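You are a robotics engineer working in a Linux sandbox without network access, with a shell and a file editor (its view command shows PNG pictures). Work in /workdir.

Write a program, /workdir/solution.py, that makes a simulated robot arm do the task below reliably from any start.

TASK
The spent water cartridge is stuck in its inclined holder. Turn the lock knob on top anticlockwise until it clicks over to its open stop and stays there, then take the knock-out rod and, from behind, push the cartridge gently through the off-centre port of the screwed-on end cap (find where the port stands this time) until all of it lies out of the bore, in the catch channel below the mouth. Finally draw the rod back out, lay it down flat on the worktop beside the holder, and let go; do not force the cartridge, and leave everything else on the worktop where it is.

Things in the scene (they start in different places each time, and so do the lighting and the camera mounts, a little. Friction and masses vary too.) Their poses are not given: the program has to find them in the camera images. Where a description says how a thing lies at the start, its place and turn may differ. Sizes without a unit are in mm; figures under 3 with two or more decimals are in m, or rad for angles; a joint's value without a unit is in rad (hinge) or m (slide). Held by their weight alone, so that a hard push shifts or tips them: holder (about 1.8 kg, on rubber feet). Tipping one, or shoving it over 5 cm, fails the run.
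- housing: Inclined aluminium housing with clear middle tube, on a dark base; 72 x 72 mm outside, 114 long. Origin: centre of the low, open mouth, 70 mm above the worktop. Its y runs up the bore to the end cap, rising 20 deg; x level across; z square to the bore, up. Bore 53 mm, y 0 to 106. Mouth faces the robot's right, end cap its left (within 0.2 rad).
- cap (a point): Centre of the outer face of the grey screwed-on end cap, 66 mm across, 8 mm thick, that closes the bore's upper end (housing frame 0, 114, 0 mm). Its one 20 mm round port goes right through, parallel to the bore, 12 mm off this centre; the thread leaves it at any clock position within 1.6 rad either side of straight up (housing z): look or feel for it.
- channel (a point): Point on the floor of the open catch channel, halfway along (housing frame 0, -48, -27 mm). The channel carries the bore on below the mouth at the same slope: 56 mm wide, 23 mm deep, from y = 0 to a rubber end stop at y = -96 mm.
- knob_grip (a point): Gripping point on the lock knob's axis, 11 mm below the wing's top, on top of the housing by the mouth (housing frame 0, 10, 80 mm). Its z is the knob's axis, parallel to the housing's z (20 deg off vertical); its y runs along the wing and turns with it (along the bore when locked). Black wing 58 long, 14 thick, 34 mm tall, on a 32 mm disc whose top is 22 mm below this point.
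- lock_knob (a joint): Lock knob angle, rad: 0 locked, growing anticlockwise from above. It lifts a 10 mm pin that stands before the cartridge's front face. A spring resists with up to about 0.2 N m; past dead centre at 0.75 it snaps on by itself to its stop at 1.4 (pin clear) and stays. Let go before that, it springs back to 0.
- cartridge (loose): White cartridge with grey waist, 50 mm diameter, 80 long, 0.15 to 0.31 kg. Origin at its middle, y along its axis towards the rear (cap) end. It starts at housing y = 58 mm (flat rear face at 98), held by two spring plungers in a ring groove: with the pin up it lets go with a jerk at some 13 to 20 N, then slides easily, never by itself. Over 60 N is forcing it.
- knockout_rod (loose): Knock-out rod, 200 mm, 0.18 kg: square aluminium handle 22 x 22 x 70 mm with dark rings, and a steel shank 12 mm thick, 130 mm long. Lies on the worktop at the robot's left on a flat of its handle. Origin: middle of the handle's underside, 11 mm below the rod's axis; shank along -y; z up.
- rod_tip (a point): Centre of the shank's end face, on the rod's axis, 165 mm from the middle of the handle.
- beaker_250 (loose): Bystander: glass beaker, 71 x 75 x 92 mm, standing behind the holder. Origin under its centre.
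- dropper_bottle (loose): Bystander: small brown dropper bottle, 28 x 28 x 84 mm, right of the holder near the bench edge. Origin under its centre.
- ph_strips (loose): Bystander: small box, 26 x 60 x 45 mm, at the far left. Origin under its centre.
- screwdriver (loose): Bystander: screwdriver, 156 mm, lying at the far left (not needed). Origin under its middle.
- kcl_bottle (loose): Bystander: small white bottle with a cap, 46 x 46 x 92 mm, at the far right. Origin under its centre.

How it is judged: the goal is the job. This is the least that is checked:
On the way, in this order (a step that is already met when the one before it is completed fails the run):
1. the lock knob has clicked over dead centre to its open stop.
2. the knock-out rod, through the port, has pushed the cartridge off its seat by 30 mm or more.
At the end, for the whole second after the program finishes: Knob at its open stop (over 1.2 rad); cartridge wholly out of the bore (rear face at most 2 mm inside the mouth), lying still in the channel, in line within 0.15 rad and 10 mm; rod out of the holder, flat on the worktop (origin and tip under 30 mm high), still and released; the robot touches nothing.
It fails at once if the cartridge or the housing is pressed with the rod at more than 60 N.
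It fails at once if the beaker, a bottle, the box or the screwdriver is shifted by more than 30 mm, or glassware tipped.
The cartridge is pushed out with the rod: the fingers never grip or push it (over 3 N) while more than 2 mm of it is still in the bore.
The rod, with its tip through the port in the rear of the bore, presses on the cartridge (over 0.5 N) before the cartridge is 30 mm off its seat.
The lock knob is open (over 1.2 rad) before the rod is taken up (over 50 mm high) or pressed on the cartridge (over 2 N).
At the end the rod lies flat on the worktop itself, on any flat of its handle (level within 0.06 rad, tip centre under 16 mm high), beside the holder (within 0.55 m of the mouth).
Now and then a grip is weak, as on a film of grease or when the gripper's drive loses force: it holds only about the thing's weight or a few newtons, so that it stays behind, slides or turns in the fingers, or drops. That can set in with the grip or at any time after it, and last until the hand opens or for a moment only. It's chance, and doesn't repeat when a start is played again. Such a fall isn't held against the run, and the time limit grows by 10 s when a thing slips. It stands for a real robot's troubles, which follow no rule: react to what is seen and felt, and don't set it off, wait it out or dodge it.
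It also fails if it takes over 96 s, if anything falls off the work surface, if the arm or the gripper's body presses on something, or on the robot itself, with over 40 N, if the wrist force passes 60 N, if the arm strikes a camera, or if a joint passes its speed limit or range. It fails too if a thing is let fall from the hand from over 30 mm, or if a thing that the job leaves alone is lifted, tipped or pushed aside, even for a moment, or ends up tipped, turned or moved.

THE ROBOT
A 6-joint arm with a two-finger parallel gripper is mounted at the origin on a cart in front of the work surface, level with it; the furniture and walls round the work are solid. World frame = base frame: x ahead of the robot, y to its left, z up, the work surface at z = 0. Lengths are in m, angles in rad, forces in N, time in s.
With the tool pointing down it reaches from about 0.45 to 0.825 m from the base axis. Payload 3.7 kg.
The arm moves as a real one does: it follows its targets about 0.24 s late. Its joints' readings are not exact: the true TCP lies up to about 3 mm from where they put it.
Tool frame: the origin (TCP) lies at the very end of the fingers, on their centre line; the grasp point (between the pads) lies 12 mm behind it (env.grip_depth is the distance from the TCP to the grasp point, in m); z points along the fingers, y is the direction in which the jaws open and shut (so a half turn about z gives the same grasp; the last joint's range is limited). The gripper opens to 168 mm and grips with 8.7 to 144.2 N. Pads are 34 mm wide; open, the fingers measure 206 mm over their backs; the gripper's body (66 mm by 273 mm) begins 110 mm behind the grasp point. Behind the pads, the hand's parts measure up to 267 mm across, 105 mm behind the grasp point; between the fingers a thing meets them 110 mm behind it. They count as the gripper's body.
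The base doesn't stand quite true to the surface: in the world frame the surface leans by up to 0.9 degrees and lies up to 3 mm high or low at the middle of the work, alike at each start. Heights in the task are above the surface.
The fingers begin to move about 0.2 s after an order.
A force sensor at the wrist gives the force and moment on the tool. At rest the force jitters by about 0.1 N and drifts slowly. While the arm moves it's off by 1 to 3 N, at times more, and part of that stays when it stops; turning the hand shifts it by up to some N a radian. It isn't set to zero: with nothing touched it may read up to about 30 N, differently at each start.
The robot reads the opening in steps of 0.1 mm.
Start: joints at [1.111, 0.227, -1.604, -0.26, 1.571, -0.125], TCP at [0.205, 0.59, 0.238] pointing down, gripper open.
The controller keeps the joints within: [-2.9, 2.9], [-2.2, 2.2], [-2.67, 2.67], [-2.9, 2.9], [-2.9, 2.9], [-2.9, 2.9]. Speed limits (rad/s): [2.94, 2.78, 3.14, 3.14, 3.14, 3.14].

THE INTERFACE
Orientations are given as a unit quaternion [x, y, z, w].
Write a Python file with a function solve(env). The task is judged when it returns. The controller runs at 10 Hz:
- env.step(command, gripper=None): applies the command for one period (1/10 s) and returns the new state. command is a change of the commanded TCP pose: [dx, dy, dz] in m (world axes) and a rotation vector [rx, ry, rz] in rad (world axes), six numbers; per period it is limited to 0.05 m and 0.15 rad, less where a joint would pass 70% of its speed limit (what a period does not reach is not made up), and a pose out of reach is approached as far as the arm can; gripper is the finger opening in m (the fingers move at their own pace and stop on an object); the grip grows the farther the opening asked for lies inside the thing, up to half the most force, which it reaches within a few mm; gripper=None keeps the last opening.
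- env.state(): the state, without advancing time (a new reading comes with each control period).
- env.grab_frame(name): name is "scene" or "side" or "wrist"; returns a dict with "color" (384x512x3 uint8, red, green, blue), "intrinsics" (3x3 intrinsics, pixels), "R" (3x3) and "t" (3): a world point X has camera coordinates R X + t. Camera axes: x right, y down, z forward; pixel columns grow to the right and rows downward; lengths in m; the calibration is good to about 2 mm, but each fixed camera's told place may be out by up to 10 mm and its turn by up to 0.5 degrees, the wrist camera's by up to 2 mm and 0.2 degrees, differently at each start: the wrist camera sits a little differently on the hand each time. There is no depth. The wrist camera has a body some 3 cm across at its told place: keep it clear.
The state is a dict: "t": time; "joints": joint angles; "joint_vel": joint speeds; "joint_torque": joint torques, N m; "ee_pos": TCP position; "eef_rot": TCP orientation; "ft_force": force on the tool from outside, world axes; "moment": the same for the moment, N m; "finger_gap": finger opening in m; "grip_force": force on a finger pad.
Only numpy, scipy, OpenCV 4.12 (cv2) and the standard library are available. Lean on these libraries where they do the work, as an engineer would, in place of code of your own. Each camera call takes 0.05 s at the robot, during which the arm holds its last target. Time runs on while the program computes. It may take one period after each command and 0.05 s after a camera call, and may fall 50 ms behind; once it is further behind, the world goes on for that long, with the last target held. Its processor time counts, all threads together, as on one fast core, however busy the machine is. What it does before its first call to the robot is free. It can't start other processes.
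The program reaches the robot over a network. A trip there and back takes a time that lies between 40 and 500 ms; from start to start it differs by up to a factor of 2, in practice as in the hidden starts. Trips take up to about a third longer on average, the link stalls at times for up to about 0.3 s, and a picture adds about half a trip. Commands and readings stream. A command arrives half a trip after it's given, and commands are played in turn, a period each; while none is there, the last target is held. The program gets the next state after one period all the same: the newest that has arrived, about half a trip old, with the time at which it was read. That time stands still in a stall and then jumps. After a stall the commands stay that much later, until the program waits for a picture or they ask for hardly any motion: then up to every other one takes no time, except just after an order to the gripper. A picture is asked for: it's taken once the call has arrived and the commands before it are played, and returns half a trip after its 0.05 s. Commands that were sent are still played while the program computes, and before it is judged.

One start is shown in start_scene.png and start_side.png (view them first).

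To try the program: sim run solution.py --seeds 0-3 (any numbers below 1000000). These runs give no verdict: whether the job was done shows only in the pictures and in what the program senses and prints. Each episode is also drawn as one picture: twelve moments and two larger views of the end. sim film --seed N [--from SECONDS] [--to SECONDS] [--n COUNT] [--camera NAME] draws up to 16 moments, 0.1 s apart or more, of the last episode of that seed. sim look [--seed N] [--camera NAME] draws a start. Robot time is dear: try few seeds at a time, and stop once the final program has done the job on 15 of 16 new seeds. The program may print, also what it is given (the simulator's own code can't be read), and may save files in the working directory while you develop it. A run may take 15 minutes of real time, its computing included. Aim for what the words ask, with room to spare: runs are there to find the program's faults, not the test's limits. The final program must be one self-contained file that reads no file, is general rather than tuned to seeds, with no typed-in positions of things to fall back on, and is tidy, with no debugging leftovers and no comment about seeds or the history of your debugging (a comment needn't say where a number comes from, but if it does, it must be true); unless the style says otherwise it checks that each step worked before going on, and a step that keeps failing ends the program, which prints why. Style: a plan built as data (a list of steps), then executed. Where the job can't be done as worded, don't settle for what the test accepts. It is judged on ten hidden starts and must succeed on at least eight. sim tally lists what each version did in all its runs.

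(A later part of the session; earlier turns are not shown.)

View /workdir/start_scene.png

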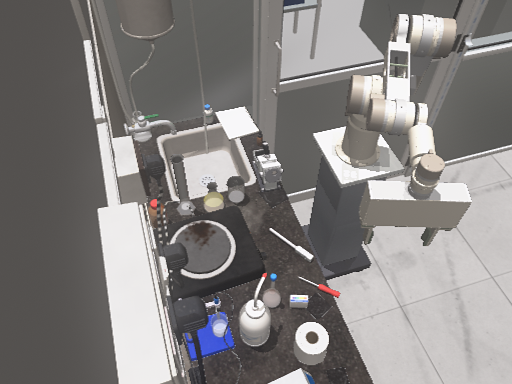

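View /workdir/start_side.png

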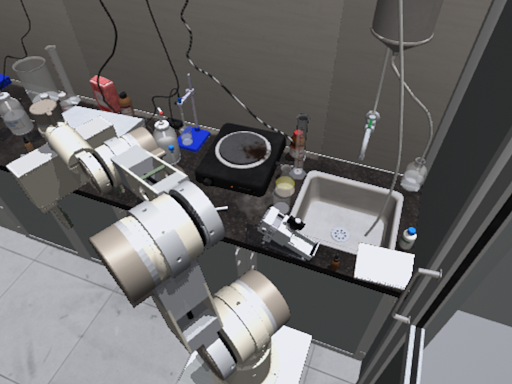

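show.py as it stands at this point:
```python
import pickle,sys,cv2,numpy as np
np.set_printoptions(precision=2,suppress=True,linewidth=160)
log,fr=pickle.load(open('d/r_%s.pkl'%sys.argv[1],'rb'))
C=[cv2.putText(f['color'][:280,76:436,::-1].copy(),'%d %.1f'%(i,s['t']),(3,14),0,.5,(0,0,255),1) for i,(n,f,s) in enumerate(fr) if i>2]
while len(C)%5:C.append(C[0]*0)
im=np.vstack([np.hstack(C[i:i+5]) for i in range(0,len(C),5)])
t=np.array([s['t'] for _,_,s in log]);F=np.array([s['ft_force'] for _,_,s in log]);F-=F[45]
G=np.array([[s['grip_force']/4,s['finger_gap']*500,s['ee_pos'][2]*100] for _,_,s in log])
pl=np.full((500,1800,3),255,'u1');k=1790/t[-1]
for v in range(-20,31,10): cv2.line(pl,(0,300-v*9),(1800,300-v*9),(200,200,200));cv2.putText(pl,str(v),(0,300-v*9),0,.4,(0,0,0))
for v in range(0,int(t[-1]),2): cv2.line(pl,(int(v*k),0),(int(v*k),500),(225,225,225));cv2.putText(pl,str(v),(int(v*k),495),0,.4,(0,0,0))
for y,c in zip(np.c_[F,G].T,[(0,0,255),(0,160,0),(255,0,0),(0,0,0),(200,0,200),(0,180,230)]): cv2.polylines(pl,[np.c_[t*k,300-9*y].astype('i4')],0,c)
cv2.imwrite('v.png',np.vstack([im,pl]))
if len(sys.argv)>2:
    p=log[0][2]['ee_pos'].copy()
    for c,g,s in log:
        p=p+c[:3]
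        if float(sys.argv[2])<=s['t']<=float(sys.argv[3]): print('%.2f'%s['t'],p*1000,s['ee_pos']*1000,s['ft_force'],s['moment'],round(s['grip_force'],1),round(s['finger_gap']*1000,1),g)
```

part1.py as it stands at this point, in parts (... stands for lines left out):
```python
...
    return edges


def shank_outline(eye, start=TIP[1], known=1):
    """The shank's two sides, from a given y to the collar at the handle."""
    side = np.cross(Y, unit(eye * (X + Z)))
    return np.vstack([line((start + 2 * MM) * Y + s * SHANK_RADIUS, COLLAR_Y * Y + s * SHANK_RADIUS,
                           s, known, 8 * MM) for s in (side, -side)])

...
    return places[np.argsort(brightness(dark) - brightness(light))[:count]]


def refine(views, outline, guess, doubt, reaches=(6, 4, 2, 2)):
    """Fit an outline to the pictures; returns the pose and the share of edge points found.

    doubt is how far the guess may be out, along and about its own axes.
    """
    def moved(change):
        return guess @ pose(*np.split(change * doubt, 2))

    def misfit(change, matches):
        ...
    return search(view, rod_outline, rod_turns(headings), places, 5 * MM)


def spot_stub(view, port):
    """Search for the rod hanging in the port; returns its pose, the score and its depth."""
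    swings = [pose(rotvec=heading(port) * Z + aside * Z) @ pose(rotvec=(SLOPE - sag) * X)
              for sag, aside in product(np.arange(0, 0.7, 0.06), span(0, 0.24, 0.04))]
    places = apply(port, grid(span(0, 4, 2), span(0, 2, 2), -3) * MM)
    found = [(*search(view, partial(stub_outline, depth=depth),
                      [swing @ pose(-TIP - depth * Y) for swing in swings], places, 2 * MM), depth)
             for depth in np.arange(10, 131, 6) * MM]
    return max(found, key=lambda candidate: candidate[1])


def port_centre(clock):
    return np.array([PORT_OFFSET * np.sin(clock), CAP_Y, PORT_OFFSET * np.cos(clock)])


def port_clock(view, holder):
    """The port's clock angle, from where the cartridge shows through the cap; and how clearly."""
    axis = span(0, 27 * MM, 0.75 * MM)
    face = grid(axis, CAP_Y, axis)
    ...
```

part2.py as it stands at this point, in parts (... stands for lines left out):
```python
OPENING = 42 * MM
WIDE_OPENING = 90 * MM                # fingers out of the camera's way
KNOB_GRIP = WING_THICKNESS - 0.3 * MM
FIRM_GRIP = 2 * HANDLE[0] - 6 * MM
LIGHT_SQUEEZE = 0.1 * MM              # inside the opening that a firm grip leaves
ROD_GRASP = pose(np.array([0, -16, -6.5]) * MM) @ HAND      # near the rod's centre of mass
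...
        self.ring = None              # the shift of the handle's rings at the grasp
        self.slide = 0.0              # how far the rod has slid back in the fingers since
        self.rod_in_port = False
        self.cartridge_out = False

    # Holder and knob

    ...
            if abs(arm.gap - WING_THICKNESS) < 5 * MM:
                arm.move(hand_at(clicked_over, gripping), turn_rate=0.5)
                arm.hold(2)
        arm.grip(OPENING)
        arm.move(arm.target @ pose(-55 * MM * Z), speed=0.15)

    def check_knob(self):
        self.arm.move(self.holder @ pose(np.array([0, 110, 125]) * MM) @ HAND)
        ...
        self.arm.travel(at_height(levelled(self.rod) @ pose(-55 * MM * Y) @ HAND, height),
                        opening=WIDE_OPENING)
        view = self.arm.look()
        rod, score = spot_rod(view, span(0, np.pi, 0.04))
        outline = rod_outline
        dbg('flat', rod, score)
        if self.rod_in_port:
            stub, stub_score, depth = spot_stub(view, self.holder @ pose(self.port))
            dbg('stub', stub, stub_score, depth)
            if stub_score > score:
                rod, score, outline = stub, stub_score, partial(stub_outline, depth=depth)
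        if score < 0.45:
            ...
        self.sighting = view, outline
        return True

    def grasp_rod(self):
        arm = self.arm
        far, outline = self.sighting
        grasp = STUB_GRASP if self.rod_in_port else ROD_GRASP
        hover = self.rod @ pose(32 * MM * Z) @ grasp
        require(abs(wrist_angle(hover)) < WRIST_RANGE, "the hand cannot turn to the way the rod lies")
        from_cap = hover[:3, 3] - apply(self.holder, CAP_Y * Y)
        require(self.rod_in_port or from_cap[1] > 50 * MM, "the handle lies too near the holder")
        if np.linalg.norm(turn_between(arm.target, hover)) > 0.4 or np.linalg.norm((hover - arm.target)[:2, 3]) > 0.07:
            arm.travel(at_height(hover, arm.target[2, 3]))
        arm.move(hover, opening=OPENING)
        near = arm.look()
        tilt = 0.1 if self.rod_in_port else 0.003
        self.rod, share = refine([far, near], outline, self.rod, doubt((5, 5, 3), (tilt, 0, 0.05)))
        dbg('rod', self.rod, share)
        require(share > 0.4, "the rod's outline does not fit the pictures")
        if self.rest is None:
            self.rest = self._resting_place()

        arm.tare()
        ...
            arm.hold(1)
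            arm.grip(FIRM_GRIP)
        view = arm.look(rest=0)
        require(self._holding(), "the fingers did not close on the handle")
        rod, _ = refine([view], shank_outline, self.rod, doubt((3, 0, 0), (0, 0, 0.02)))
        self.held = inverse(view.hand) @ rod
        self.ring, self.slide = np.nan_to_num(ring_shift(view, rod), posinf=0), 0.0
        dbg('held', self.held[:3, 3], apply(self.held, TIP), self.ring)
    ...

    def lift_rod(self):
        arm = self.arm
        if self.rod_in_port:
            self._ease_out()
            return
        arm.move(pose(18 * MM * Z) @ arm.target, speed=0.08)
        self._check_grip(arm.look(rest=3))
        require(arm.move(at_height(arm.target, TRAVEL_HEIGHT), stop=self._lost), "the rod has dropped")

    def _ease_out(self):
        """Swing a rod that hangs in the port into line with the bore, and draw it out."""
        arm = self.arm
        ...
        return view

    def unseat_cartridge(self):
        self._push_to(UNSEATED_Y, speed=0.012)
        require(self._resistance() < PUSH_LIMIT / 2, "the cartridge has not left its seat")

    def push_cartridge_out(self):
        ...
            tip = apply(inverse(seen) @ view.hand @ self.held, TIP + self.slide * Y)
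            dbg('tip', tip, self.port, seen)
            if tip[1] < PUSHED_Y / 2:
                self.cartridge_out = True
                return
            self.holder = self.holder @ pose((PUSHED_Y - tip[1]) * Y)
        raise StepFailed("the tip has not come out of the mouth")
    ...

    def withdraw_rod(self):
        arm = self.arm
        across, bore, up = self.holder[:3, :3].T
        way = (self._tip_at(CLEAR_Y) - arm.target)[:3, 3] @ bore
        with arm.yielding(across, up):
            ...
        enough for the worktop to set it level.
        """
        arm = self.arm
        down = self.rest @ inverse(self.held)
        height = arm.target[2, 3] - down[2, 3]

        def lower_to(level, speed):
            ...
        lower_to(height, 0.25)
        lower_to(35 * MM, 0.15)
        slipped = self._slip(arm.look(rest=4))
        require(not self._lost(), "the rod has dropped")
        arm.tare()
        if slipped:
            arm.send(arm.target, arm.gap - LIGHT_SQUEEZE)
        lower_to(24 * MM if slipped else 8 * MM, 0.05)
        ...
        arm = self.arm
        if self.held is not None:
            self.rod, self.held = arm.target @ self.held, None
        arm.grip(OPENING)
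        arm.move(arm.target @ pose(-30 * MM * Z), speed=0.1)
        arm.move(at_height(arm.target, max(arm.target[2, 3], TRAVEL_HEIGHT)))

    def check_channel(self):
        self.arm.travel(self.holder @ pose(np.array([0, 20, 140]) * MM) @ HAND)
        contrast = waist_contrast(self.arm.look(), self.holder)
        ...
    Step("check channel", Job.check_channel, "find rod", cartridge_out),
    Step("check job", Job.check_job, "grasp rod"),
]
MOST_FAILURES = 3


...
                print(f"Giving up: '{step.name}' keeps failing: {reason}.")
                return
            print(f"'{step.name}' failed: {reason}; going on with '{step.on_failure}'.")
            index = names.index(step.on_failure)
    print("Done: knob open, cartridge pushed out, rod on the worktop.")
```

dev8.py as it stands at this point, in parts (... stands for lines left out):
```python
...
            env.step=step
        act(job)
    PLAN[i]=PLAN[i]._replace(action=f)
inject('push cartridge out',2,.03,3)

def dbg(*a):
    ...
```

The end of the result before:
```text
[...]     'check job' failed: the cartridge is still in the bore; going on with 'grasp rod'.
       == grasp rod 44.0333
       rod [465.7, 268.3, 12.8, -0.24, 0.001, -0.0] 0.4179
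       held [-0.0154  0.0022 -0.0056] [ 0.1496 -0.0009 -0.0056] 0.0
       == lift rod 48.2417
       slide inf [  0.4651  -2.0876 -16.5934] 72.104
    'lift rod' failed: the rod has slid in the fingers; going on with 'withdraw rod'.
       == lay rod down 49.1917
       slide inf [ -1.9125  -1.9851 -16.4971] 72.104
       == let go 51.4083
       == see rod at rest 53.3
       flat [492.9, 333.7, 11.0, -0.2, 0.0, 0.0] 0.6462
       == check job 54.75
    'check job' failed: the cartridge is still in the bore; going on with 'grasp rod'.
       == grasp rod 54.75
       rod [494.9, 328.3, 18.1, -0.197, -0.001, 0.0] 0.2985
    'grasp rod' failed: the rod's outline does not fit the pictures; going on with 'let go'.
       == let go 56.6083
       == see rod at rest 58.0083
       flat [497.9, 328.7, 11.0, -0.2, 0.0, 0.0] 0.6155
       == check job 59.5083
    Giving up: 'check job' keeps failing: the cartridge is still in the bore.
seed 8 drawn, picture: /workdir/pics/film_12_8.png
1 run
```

```bash
cd /workdir; python3 show.py 34191; cp v.png v2.png; python3 show.py 02259 30.4 32
```

View /workdir/v.png

View /workdir/v2.png

```text
30.52 [466.27 246.13 152.03] [466.75 248.11 153.15] [2.63 5.12 9.39] [-1.06  0.12  0.03] 72.1 21.7 None
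30.62 [465.65 243.   150.82] [466.73 248.1  153.15] [2.73 5.25 9.59] [-1.03  0.11  0.03] 72.1 21.7 0.03
30.70 [465.03 239.88 149.6 ] [466.65 247.84 153.01] [2.97 5.62 9.21] [-1.02  0.12  0.03] 72.1 21.7 None
30.81 [464.41 236.76 148.39] [466.37 246.58 152.5 ] [2.35 5.58 9.14] [-1.01  0.12  0.04] 72.1 21.7 None
30.93 [463.79 233.63 147.18] [466.05 244.02 151.74] [ 3.12  5.35 11.23] [-0.86  0.08  0.03] 0.0 27.9 0.016
31.02 [463.79 233.63 147.18] [465.56 241.14 150.73] [ 2.55  5.19 10.78] [-0.87  0.09  0.04] 0.0 29.7 None
31.13 [463.79 233.63 147.18] [464.93 237.83 149.41] [ 2.55  4.98 10.96] [-0.91  0.09  0.04] 0.0 29.9 None
31.23 [463.79 233.63 147.18] [464.55 235.75 148.6 ] [ 2.28  5.13 11.22] [-0.93  0.1   0.04] 0.0 21.5 None
31.32 [463.79 233.63 147.18] [464.36 234.74 148.21] [ 2.6   4.52 11.22] [-0.9   0.09  0.03] 0.0 16.7 None
31.43 [463.79 233.63 147.18] [464.15 234.45 147.94] [ 2.53  5.03 10.99] [-0.89  0.1   0.04] 0.0 16.1 None
31.73 [464.48 237.09 148.52] [463.97 234.18 147.74] [ 2.74  5.2  11.26] [-0.88  0.09  0.04] 0.0 16.0 None
31.84 [465.85 243.99 151.2 ] [463.99 234.14 147.75] [ 2.75  5.2  11.22] [-0.88  0.09  0.03] 0.0 16.0 None
31.93 [467.21 250.9  153.88] [463.91 234.56 147.86] [ 2.54  4.45 10.49] [-0.98  0.13  0.04] 0.0 16.0 None
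```

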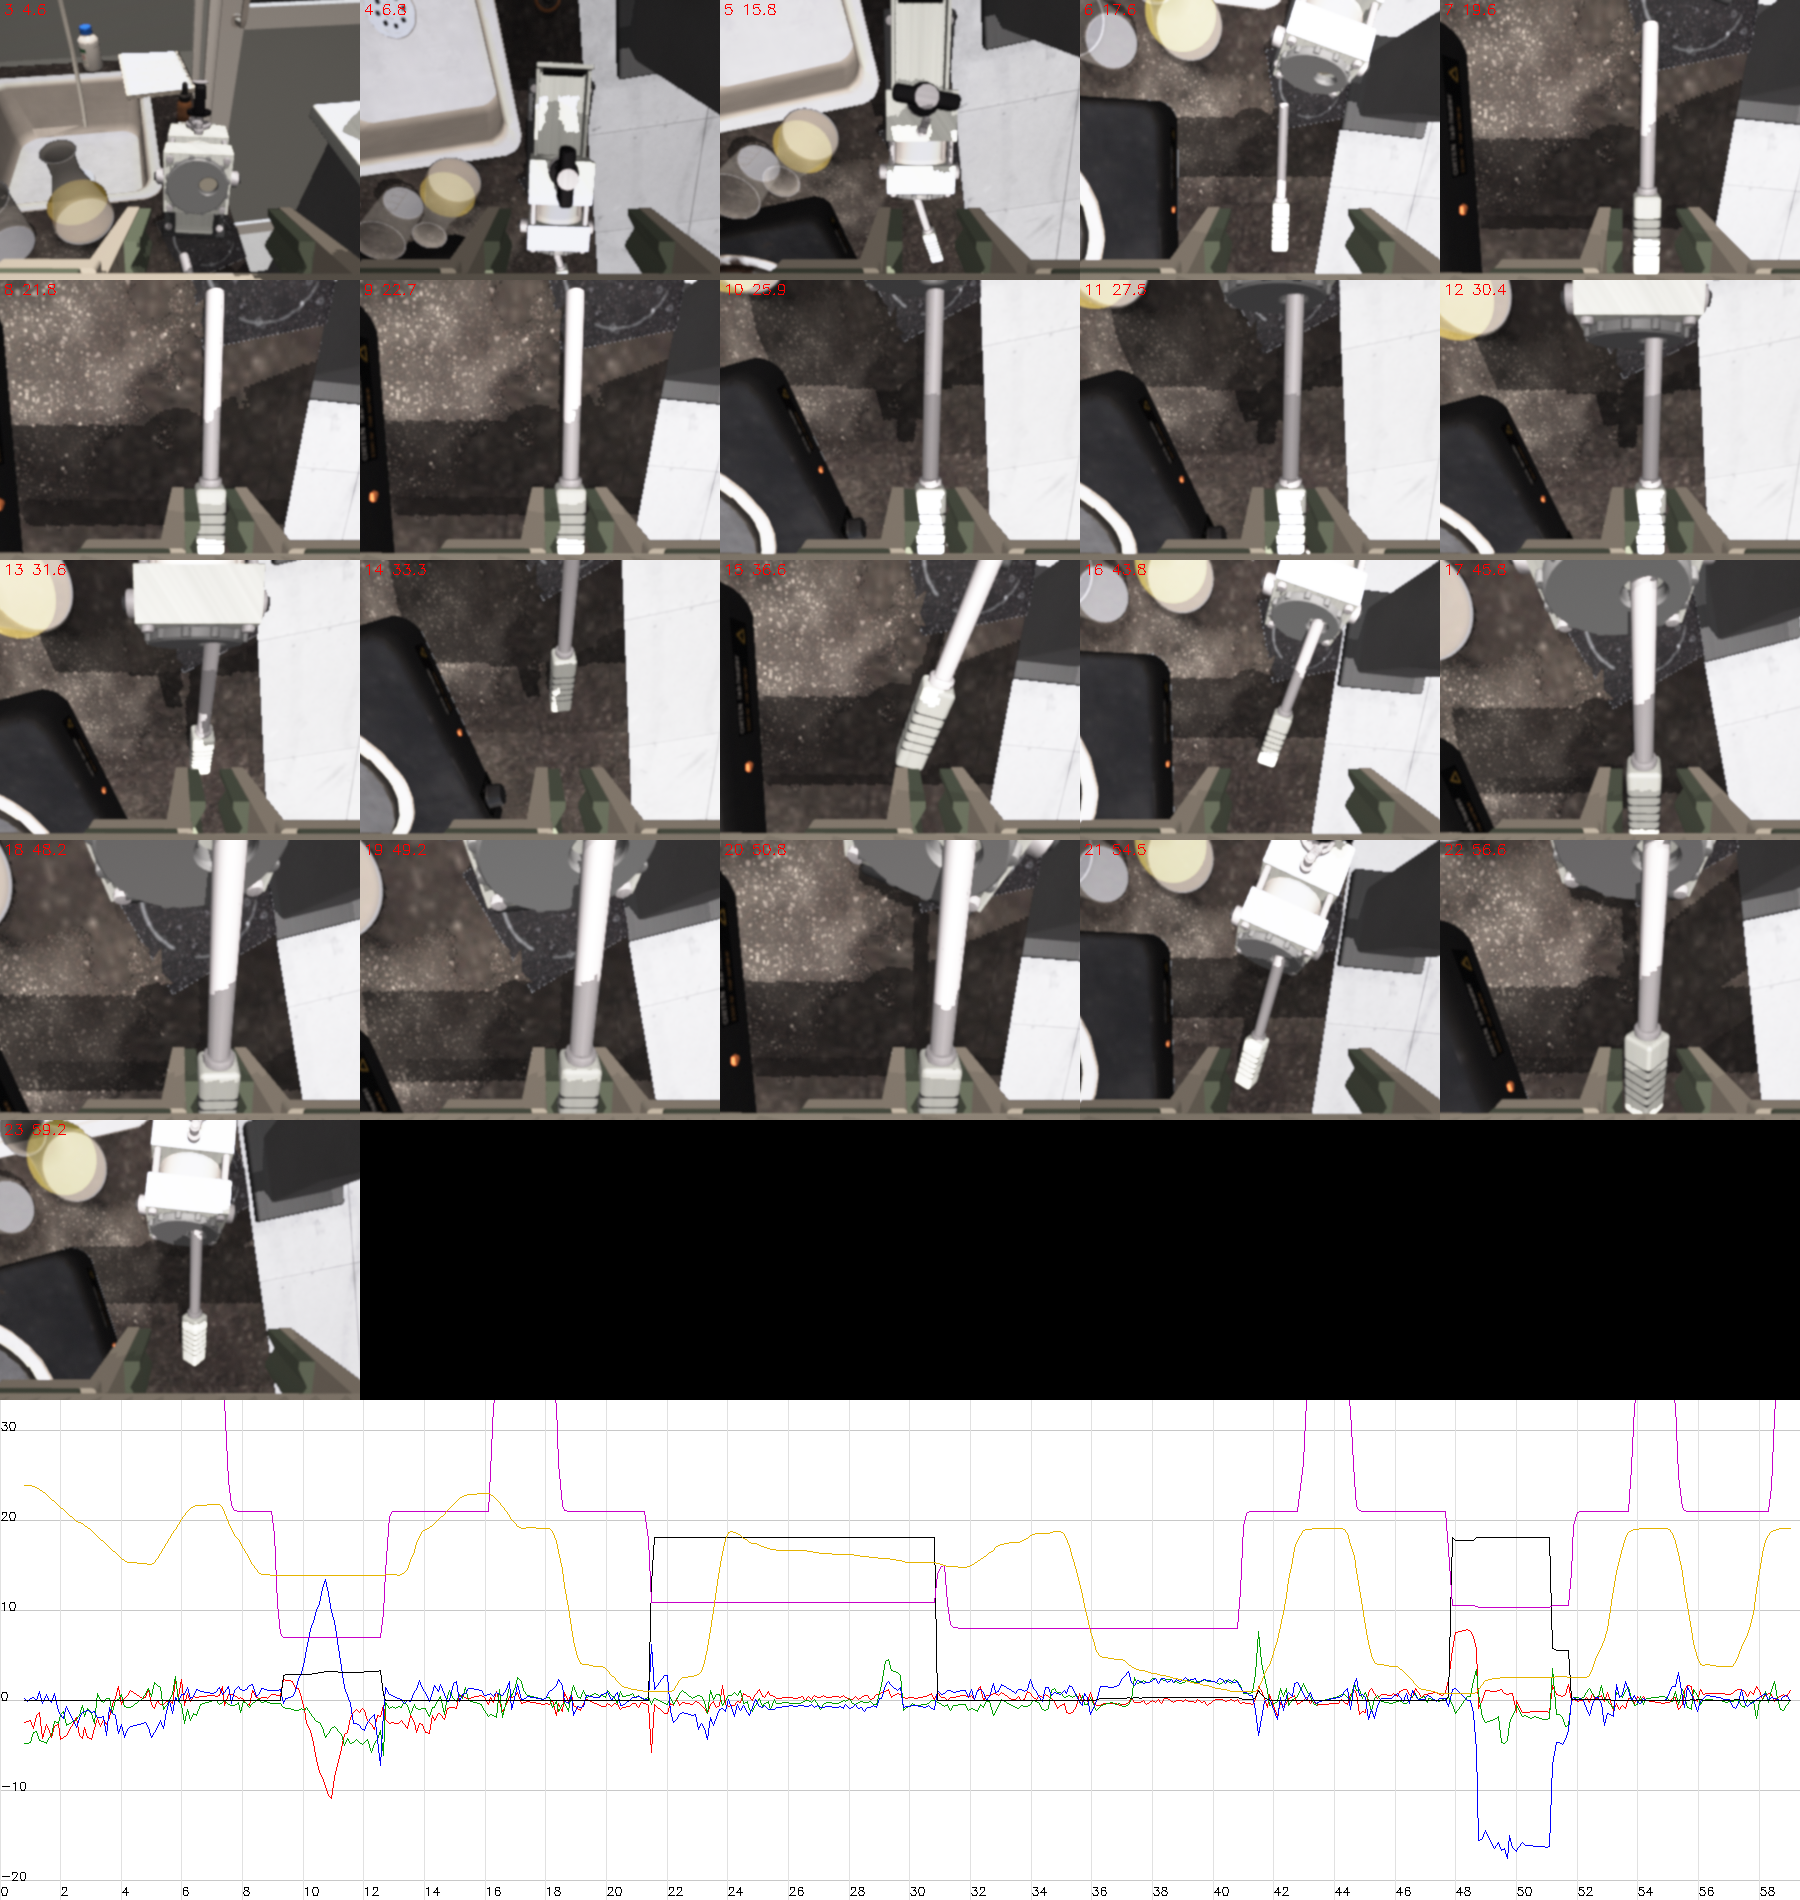

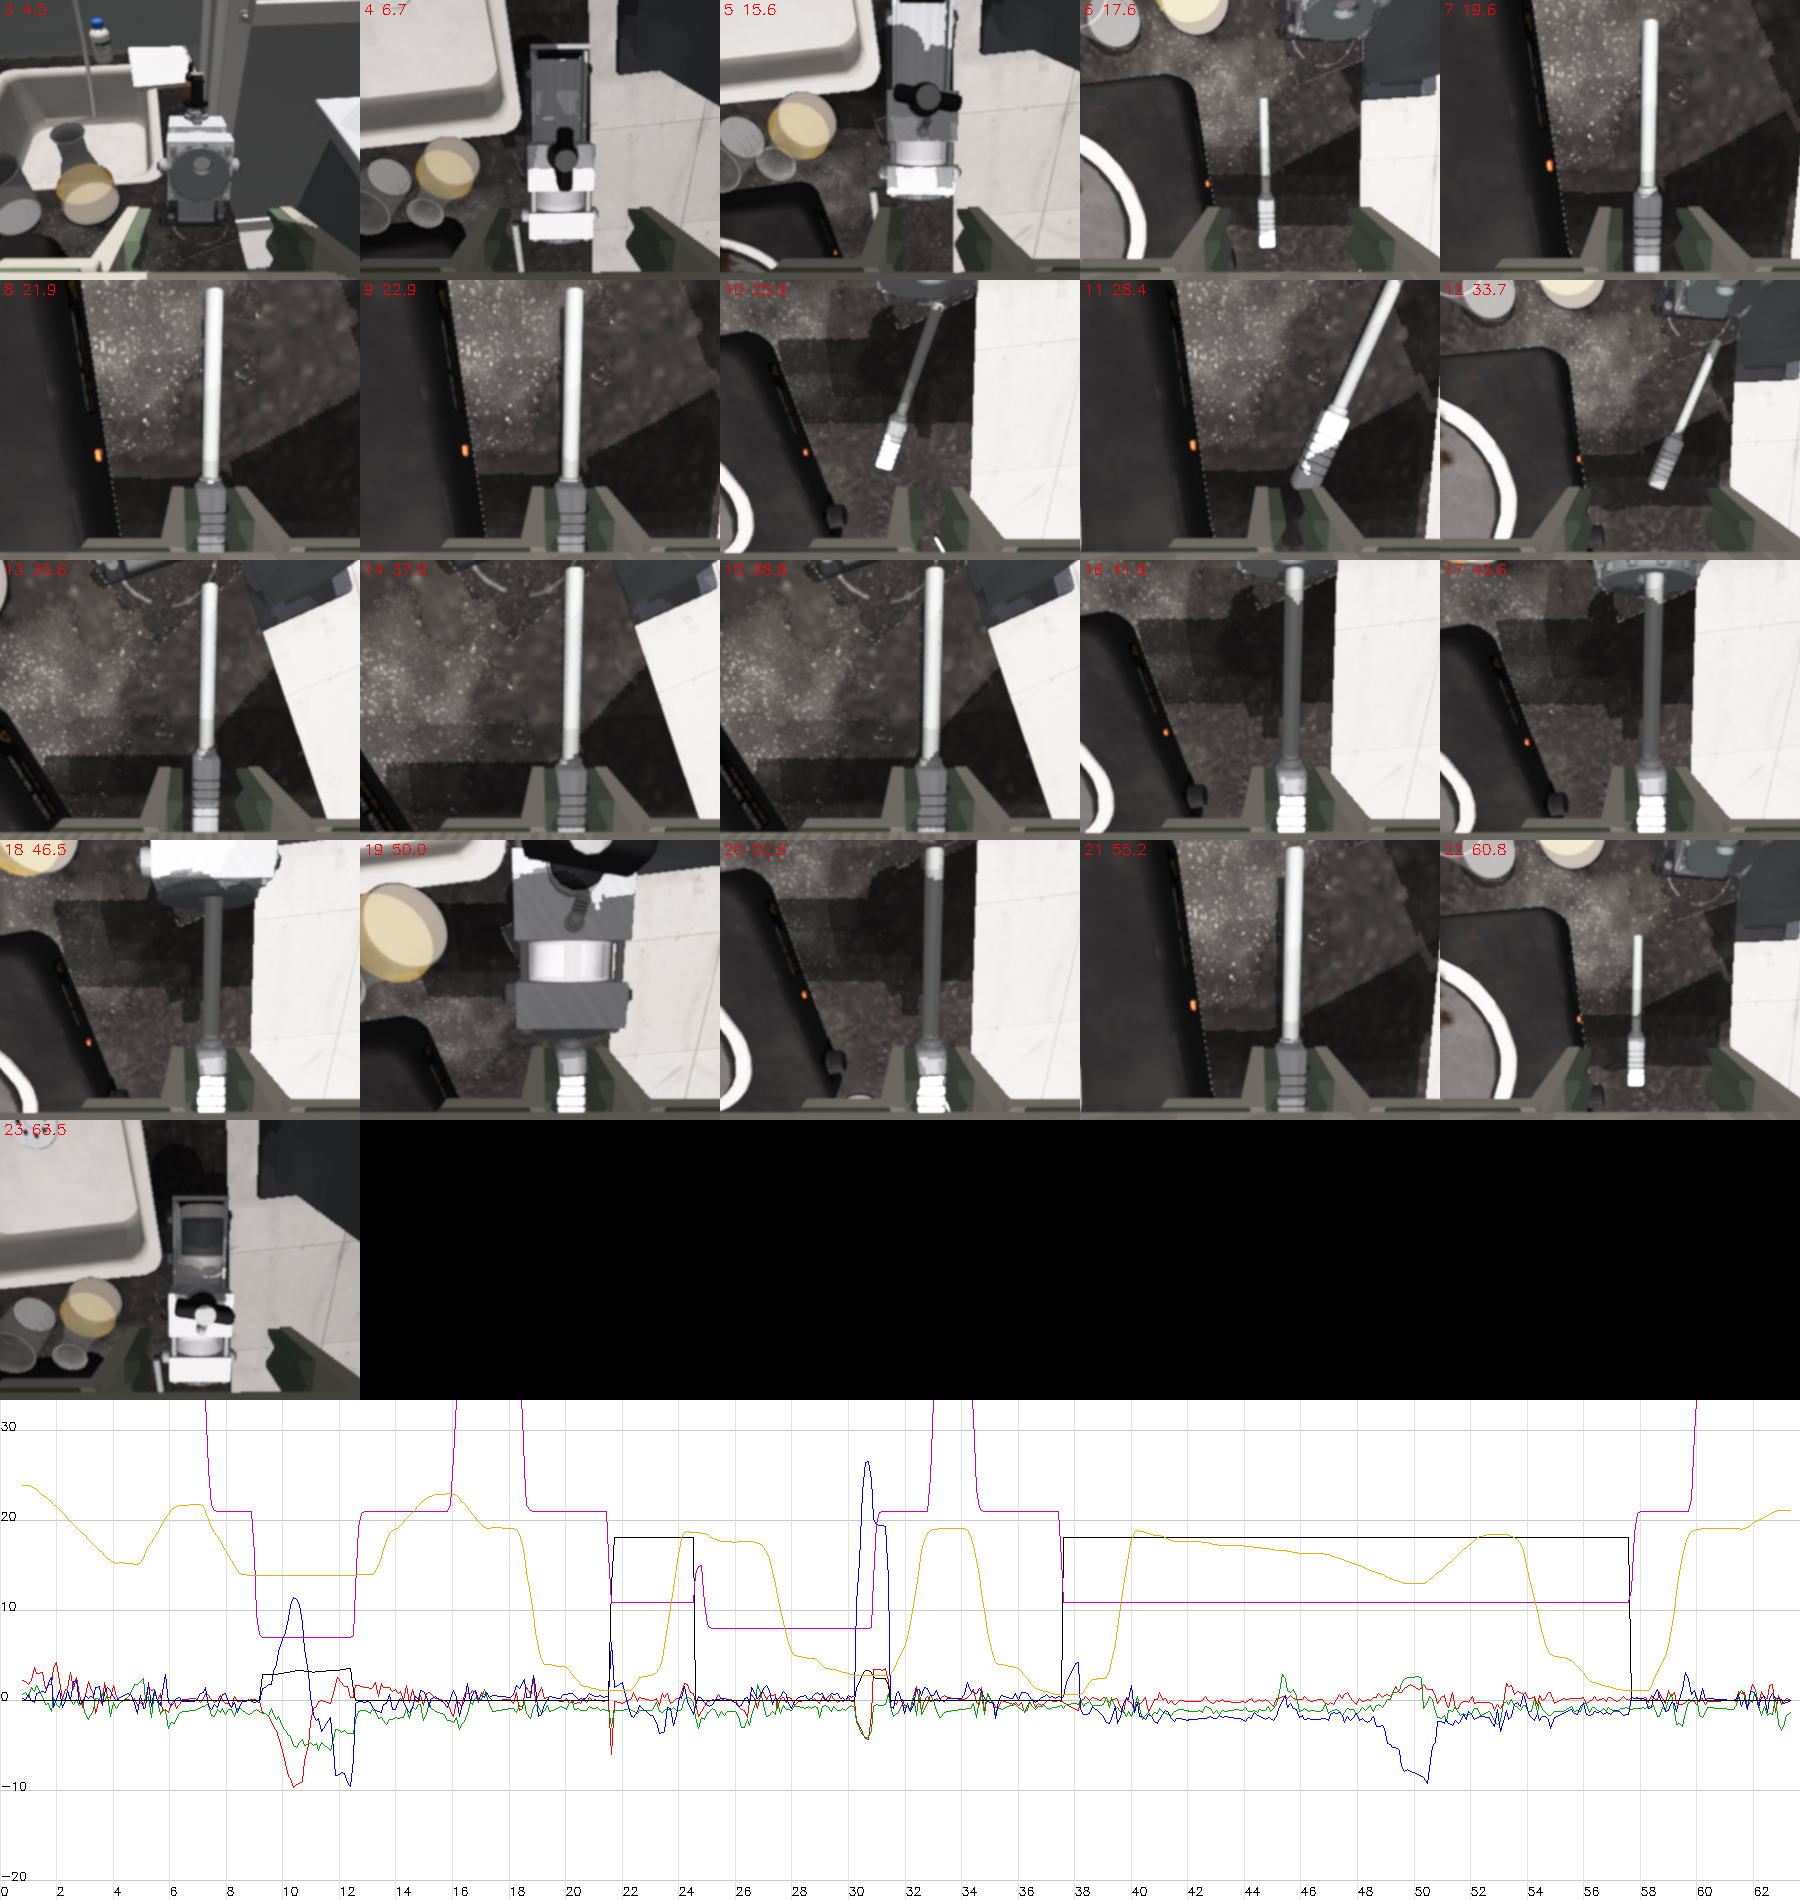

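```bash
cd /workdir; python3 - <<'E'
s=open('part1.py').read()
def rep(a,b):
    global s
    assert a in s,a
    s=s.replace(a,b)
def between(a,b,new):
    global s
    s=s[:s.index(a)]+new+s[s.index(b):]
between("def spot_stub","def port_centre",'''def spot_stub(view, port):
    """Search for the rod hanging in the port; returns its pose and depth, or None."""
    swings = [pose(rotvec=(heading(port) + aside) * Z) @ pose(rotvec=(SLOPE - sag) * X)
              for sag, aside in product(np.arange(0, 1.0, 0.12), span(0, 0.28, 0.04))]
    places = apply(port, grid(span(0, 4, 2), span(0, 4, 2), -2) * MM)
    found = [(*search(view, partial(stub_outline, depth=depth),
                      [swing @ pose(-TIP - depth * Y) for swing in swings], places, 3 * MM), depth)
             for depth in np.arange(5, 131, 10) * MM]
    rod, score, depth = max(found, key=lambda candidate: candidate[1])
    # A rod on the worktop can look alike, but its shank does not pass in front of the cap.
    _, at_port = search(view, partial(shank_outline, start=TIP[1] + depth + 4 * MM,
                                      end=TIP[1] + depth + 24 * MM), [rod], places - places.mean(0), 2 * MM)
    dbg('stub', rod, score, depth, at_port)
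    return (rod, depth) if score > 0.5 and (at_port > 0.4 or depth > 80 * MM) else None


''')
rep("start=TIP[1], known=1","start=TIP[1], end=COLLAR_Y, known=1")
rep("COLLAR_Y * Y + s","end * Y + s")
rep("from a given y to the collar at the handle","between two y")
rep("[rod], places - places.mean(0), 2 * MM)","[pose(-places.mean(0)) @ rod], places, 2 * MM)")
rep("reaches=(6, 4, 2, 2)):","reaches=(6, 4, 2, 2), pivot=np.zeros(3)):")
rep("along and about its own axes.","along its own axes and about them at the pivot.")
rep("guess @ pose(*np.split(change * doubt, 2))","guess @ pose(pivot) @ pose(*np.split(change * doubt, 2)) @ pose(-pivot)")
open('part1.py','w').write(s)

s=open('part2.py').read()
rep("FIRM_GRIP = 2 * HANDLE[0] - 6 * MM","FIRM_GRIP = 1 * MM                    # the fingers shut if the rod is lost")
between("        rod, score = spot_rod(view, span(0, np.pi, 0.04))","    def grasp_rod",'''        stub = self.rod_in_port and spot_stub(view, self.holder @ pose(self.port))
        if stub:
            self.rod, self.depth = stub
        else:
            rod, score = spot_rod(view, span(0, np.pi, 0.04))
            dbg('flat', rod, score)
            if score < 0.45:
                return False
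            if self.rest is not None:
                rod = at_height(rod, self.rest[2, 3])
            self.rod, _ = refine([view], rod_outline, rod, doubt((5, 5, 0), (0, 0, 0.05)))
            self.rod_in_port = False
        self.sighting = view
        return True

    def _fit_rod(self, views):
        """Refine the rod's pose; its height on the worktop is measured at the first grasp only."""
        if self.rod_in_port:
            rod, share = refine(views, partial(stub_outline, depth=self.depth), self.rod,
                                doubt((2, 10, 1.5), (0.3, 0.5, 0.1)), (14, 10, 6, 3, 2),
                                pivot=TIP + self.depth * Y)
            self.rod = levelled(rod) @ pose(rotvec=np.arcsin(rod[2, 1]) * X)    # the jaws undo a roll
        else:
            height = 3 if self.rest is None else 0
            self.rod, share = refine(views, rod_outline, self.rod, doubt((5, 5, height), (0.003, 0, 0.05)))
        dbg('rod', self.rod, share)
        require(share > 0.45, "the rod's outline does not fit the pictures")

''')
between("        far, outline = self.sighting","        if self.rest is None:\n            self.rest = self._rest",'''        grasp = STUB_GRASP if self.rod_in_port else ROD_GRASP
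        goal = self.rod @ grasp
        require(abs(wrist_angle(goal)) < WRIST_RANGE, "the hand cannot turn to the way the rod lies")
        behind_cap = goal[1, 3] - apply(self.holder, CAP_Y * Y)[1]
        require(self.rod_in_port or behind_cap > 50 * MM, "the handle lies too near the holder")
        if (np.linalg.norm(turn_between(arm.target, goal)) > 0.4
                or np.linalg.norm((goal - arm.target)[:2, 3]) > 70 * MM):
            arm.travel(at_height(goal, arm.target[2, 3]))
        views = [self.sighting]
        for hover in (70 * MM, 40 * MM) if self.rod_in_port else (32 * MM,):
            arm.move(self.rod @ pose(hover * Z) @ grasp, opening=OPENING)
            views.append(arm.look())
            self._fit_rod(views)
''')
rep('''        require(self._holding(), "the fingers did not close on the handle")
        rod, _ = refine([view], shank_outline, self.rod, doubt((3, 0, 0), (0, 0, 0.02)))
''','''        self.held = inverse(view.hand) @ self.rod
        require(not self._lost(), "the fingers have missed the rod")
        if self.rod_in_port:
            return
        require(self._holding(), "the fingers did not close on the handle's flats")
        rod, _ = refine([view], shank_outline, self.rod, doubt((3, 0, 0), (0, 0, 0.02)))
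''')
rep('''        if self.rod_in_port:
            self._ease_out()
            return
''','')
between("    def _ease_out","    # Pushing",'''    def straighten_rod(self):
        """Swing a rod that hangs in the port into line with the bore."""
        arm = self.arm
        port = apply(self.holder, self.port)
        swing = turn_between(arm.target @ self.held, self.holder)
        with arm.yielding(X, Y, Z):
            for _ in range(4):
                goal = pose(0.5 * MM * Z) @ turn_about(port, swing / 4) @ arm.target
                require(arm.move(goal, speed=0.04, stop=self._lost), "the rod has dropped")

''')
rep('''        self.cartridge_out = False

''','''        self.depth = 0.0              # of the tip, when the rod hangs in the port
        self.sighting = None          # the last picture of the rod from high above
        self.pushed = False           # the rod has been pressed on the cartridge
        self.cartridge_out = False

''')
rep("        self._push_to(UNSEATED_Y, speed=0.012)\n","        self.pushed = True\n        self._push_to(UNSEATED_Y, speed=0.012)\n")
rep("                self.cartridge_out = True\n                return","                return")
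between("    def check_channel","MOST_FAILURES = 3",'''    def check_rod(self):
        self.find_rod()
        require(not self.rod_in_port, "the rod hangs in the port")
        away = np.linalg.norm((self.rod - self.holder)[:2, 3])
        require(away < 0.5, "the rod lies too far from the holder")

    def check_channel(self):
        require(self.pushed, "the cartridge has not been pushed yet")
        self.arm.travel(self.holder @ pose(np.array([0, 20, 140]) * MM) @ HAND)
        view = self.arm.look()
        self._track_holder(view)
        dbg('waist', waist_contrast(view, self.holder))
        require(waist_contrast(view, self.holder) > 0.28,
                "the cartridge does not show wholly out in the channel")


# -------------------------------------------------------------------- plan

def always(job):
    return True


def rod_in_port(job):
    return job.rod_in_port


Step = namedtuple("Step", "name action on_failure needed then", defaults=[always, None])

# After a slip the plan skips ahead to put the rod down and open the hand;
# the checks at the end then send it back to take the rod up afresh.
PLAN = [
    Step("survey", Job.survey, "survey"),
    Step("measure holder", Job.measure_holder, "measure holder"),
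    Step("turn knob", Job.turn_knob, "check knob"),
    Step("check knob", Job.check_knob, "turn knob"),
    Step("find rod", Job.find_rod, "find rod"),
    Step("grasp rod", Job.grasp_rod, "let go"),
    Step("straighten rod", Job.straighten_rod, "let go", rod_in_port, then="withdraw rod"),
    Step("lift rod", Job.lift_rod, "lay rod down"),
    Step("enter port", Job.enter_port, "withdraw rod"),
    Step("unseat cartridge", Job.unseat_cartridge, "withdraw rod"),
    Step("push cartridge out", Job.push_cartridge_out, "withdraw rod"),
    Step("withdraw rod", Job.withdraw_rod, "let go", rod_in_port),
    Step("lay rod down", Job.lay_rod_down, "let go"),
    Step("let go", Job.let_go, "let go"),
    Step("check rod", Job.check_rod, "grasp rod"),
    Step("check channel", Job.check_channel, "grasp rod"),
]
''')
rep("        self.cartridge_out = False\n","")
rep('''    def check_rod(self):
        self.find_rod()
''','''    def check_rod(self):
''')
rep('''    Step("check rod"''','''    Step("find rod again", Job.find_rod, "find rod again"),
    Step("check rod"''')
rep("            index = names.index(step.on_failure)\n","            index = names.index(step.on_failure)\n        else:\n            if step.then:\n                index = names.index(step.then)\n")
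rep('''        across, bore, up =''','''        require(not self._lost(), "the rod has dropped")
        across, bore, up =''')
rep('''        down = self.rest @ inverse(self.held)
''','''        require(not self._lost(), "the rod has dropped")
        down = self.rest @ inverse(self.held)
''')
rep('''        arm.grip(OPENING)
        arm.move(arm.target @ pose(-30''','''        arm.grip(OPENING)
        require(arm.gap > OPENING - 5 * MM, "the fingers have not opened")
        arm.move(arm.target @ pose(-30''')
open('part2.py','w').write(s)
E
cat > t5.py <<'E'
exec(open('part1.py').read()+open('part2.py').read()+open('wrap.py').read())
import pickle,time
log,fr=pickle.load(open('d/r_02259.pkl','rb'));V=[View(f,268) for n,f,s in fr]
T=pose(np.array([434.8,30.3,72.7])*MM,Rotation.from_euler('ZXY',[-0.196, 0.364, -0.007]).as_rotvec())
c,_=port_clock(V[3],refine([V[3]],holder_outline,T,doubt((3,3,3),(0,0,.01)))[0]);P=T@pose(port_centre(c))
for i in (6,13,14,15,16,17):
    t=time.process_time();r=spot_stub(V[i],P);print(i,r is not None,time.process_time()-t)
    if r and i in(13,16):
        dbg(*refine([V[i],V[i+1]],partial(stub_outline,depth=r[1]),r[0],doubt((2, 10, 1.5), (0.3, 0.5, 0.1)), (14, 10, 6, 3, 2),pivot=TIP+r[1]*Y))
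E
python3 t5.py
t(){ (cat part1.py part2.py inject.py; echo "$2"; cat wrap.py) > dev$1.py; sim run dev$1.py --seeds $1 | grep -v 'droop\|  side\|scene\|both\|  knob\|  port '; }
t 8 "inject('push cartridge out',2,.03,3)"; python3 show.py 02259
```

View /workdir/v.png

```text
   stub [462.5, 277.5, 112.7, -0.116, -0.011, -0.0] 0.3788 0.025 0.1052
6 False 1.4123454140000002
   stub [466.8, 252.2, 64.9, -0.196, -0.371, -0.0] 0.7899 0.035 0.806
13 True 1.3252953710000002
   [470.3, 260.6, 58.2, -0.207, -0.39, -0.104] 0.9048
   stub [469.9, 257.3, 67.1, -0.196, -0.371, -0.0] 0.8013 0.035 0.3747
14 False 0.9534994389999998
   stub [468.7, 261.8, 48.9, -0.196, -0.491, 0.0] 0.7896 0.025 0.0
15 False 1.6421721110000007
   stub [469.5, 255.5, 66.4, -0.196, -0.371, -0.0] 0.8577 0.035 0.8365
16 True 1.5388524419999996
   [468.4, 257.7, 57.2, -0.196, -0.412, 0.073] 0.7143
   stub [461.2, 223.6, 49.7, -0.196, -0.611, 0.0] 0.7627 0.055 0.8581
17 True 1.3508975159999999
seed 8: ran (57.54 s, 1.29 s of it while the program computed)
  peaks (forces smoothed over 0.04 s; joint_speed as a share of its limit): {'wrist_N': 14.86, 'joint_speed': 0.44}
  printed:
    LOG 02259
       == survey 0.175
       == measure holder 0.7583
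       above [434.5, 30.1, 72.5, -0.194, 0.364, -0.008]
       == turn knob 6.95
       == check knob 13.6583
       holder [434.8, 30.4, 72.7, -0.196, 0.364, -0.007] 0.7566
       == find rod 15.7667
       flat [457.2, 319.5, 11.0, 0.12, 0.0, 0.0] 0.7996
       == grasp rod 17.8667
       rod [456.8, 322.5, 15.1, 0.101, 0.002, 0.0] 0.7612
       held [-0.0155  0.0005 -0.0059] [ 0.1495  0.0012 -0.0057] -0.0002
       == lift rod 22.0833
       slide 0.0 [ 0.1169 -0.5385 -1.987 ] 72.0291
       == enter port 23.9917
       slide 0.0 [ 0.6948 -1.3777 -0.94  ] 72.0294
       slide 0.0 [0.1792 0.1459 0.192 ] 72.0296
       == unseat cartridge 28.0167
       slide 0.0 [0.3423 0.0555 0.0071] 72.0819
       == push cartridge out 30.925
    INJECT 31.025
    'push cartridge out' failed: the handle has slipped out of the fingers; going on with 'withdraw rod'.
       == withdraw rod 32.1667
    'withdraw rod' failed: the rod has dropped; going on with 'let go'.
       == let go 32.1667
       == find rod again 33.675
       stub [470.0, 257.3, 67.3, -0.196, -0.371, -0.0] 0.8424 0.035 0.7477
       == check rod 35.525
    'check rod' failed: the rod hangs in the port; going on with 'grasp rod'.
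       == grasp rod 35.525
       rod [469.6, 263.4, 55.7, -0.189, -0.425, 0.0] 0.98
       rod [469.4, 263.2, 54.9, -0.191, -0.402, 0.0] 0.8571
       == straighten rod 41.2083
       == withdraw rod 44.4167
       slide -0.0002 [-0.083  -0.5303  0.446 ] 69.4513
       == lay rod down 45.7833
       slide 0.0 [-0.7695 -0.0367 -0.3589] 69.4491
       == let go 50.5583
       == find rod again 52.5583
       flat [457.2, 324.5, 11.0, 0.12, 0.0, 0.0] 0.8138
       == check rod 54.0833
       == check channel 54.0833
       holder [433.9, 30.2, 72.5, -0.197, 0.364, -0.007] 0.9067
       waist 0.5
    Done: knob open, cartridge pushed out, rod on the worktop.
seed 8 drawn, picture: /workdir/pics/film_13_8.png
1 run
```

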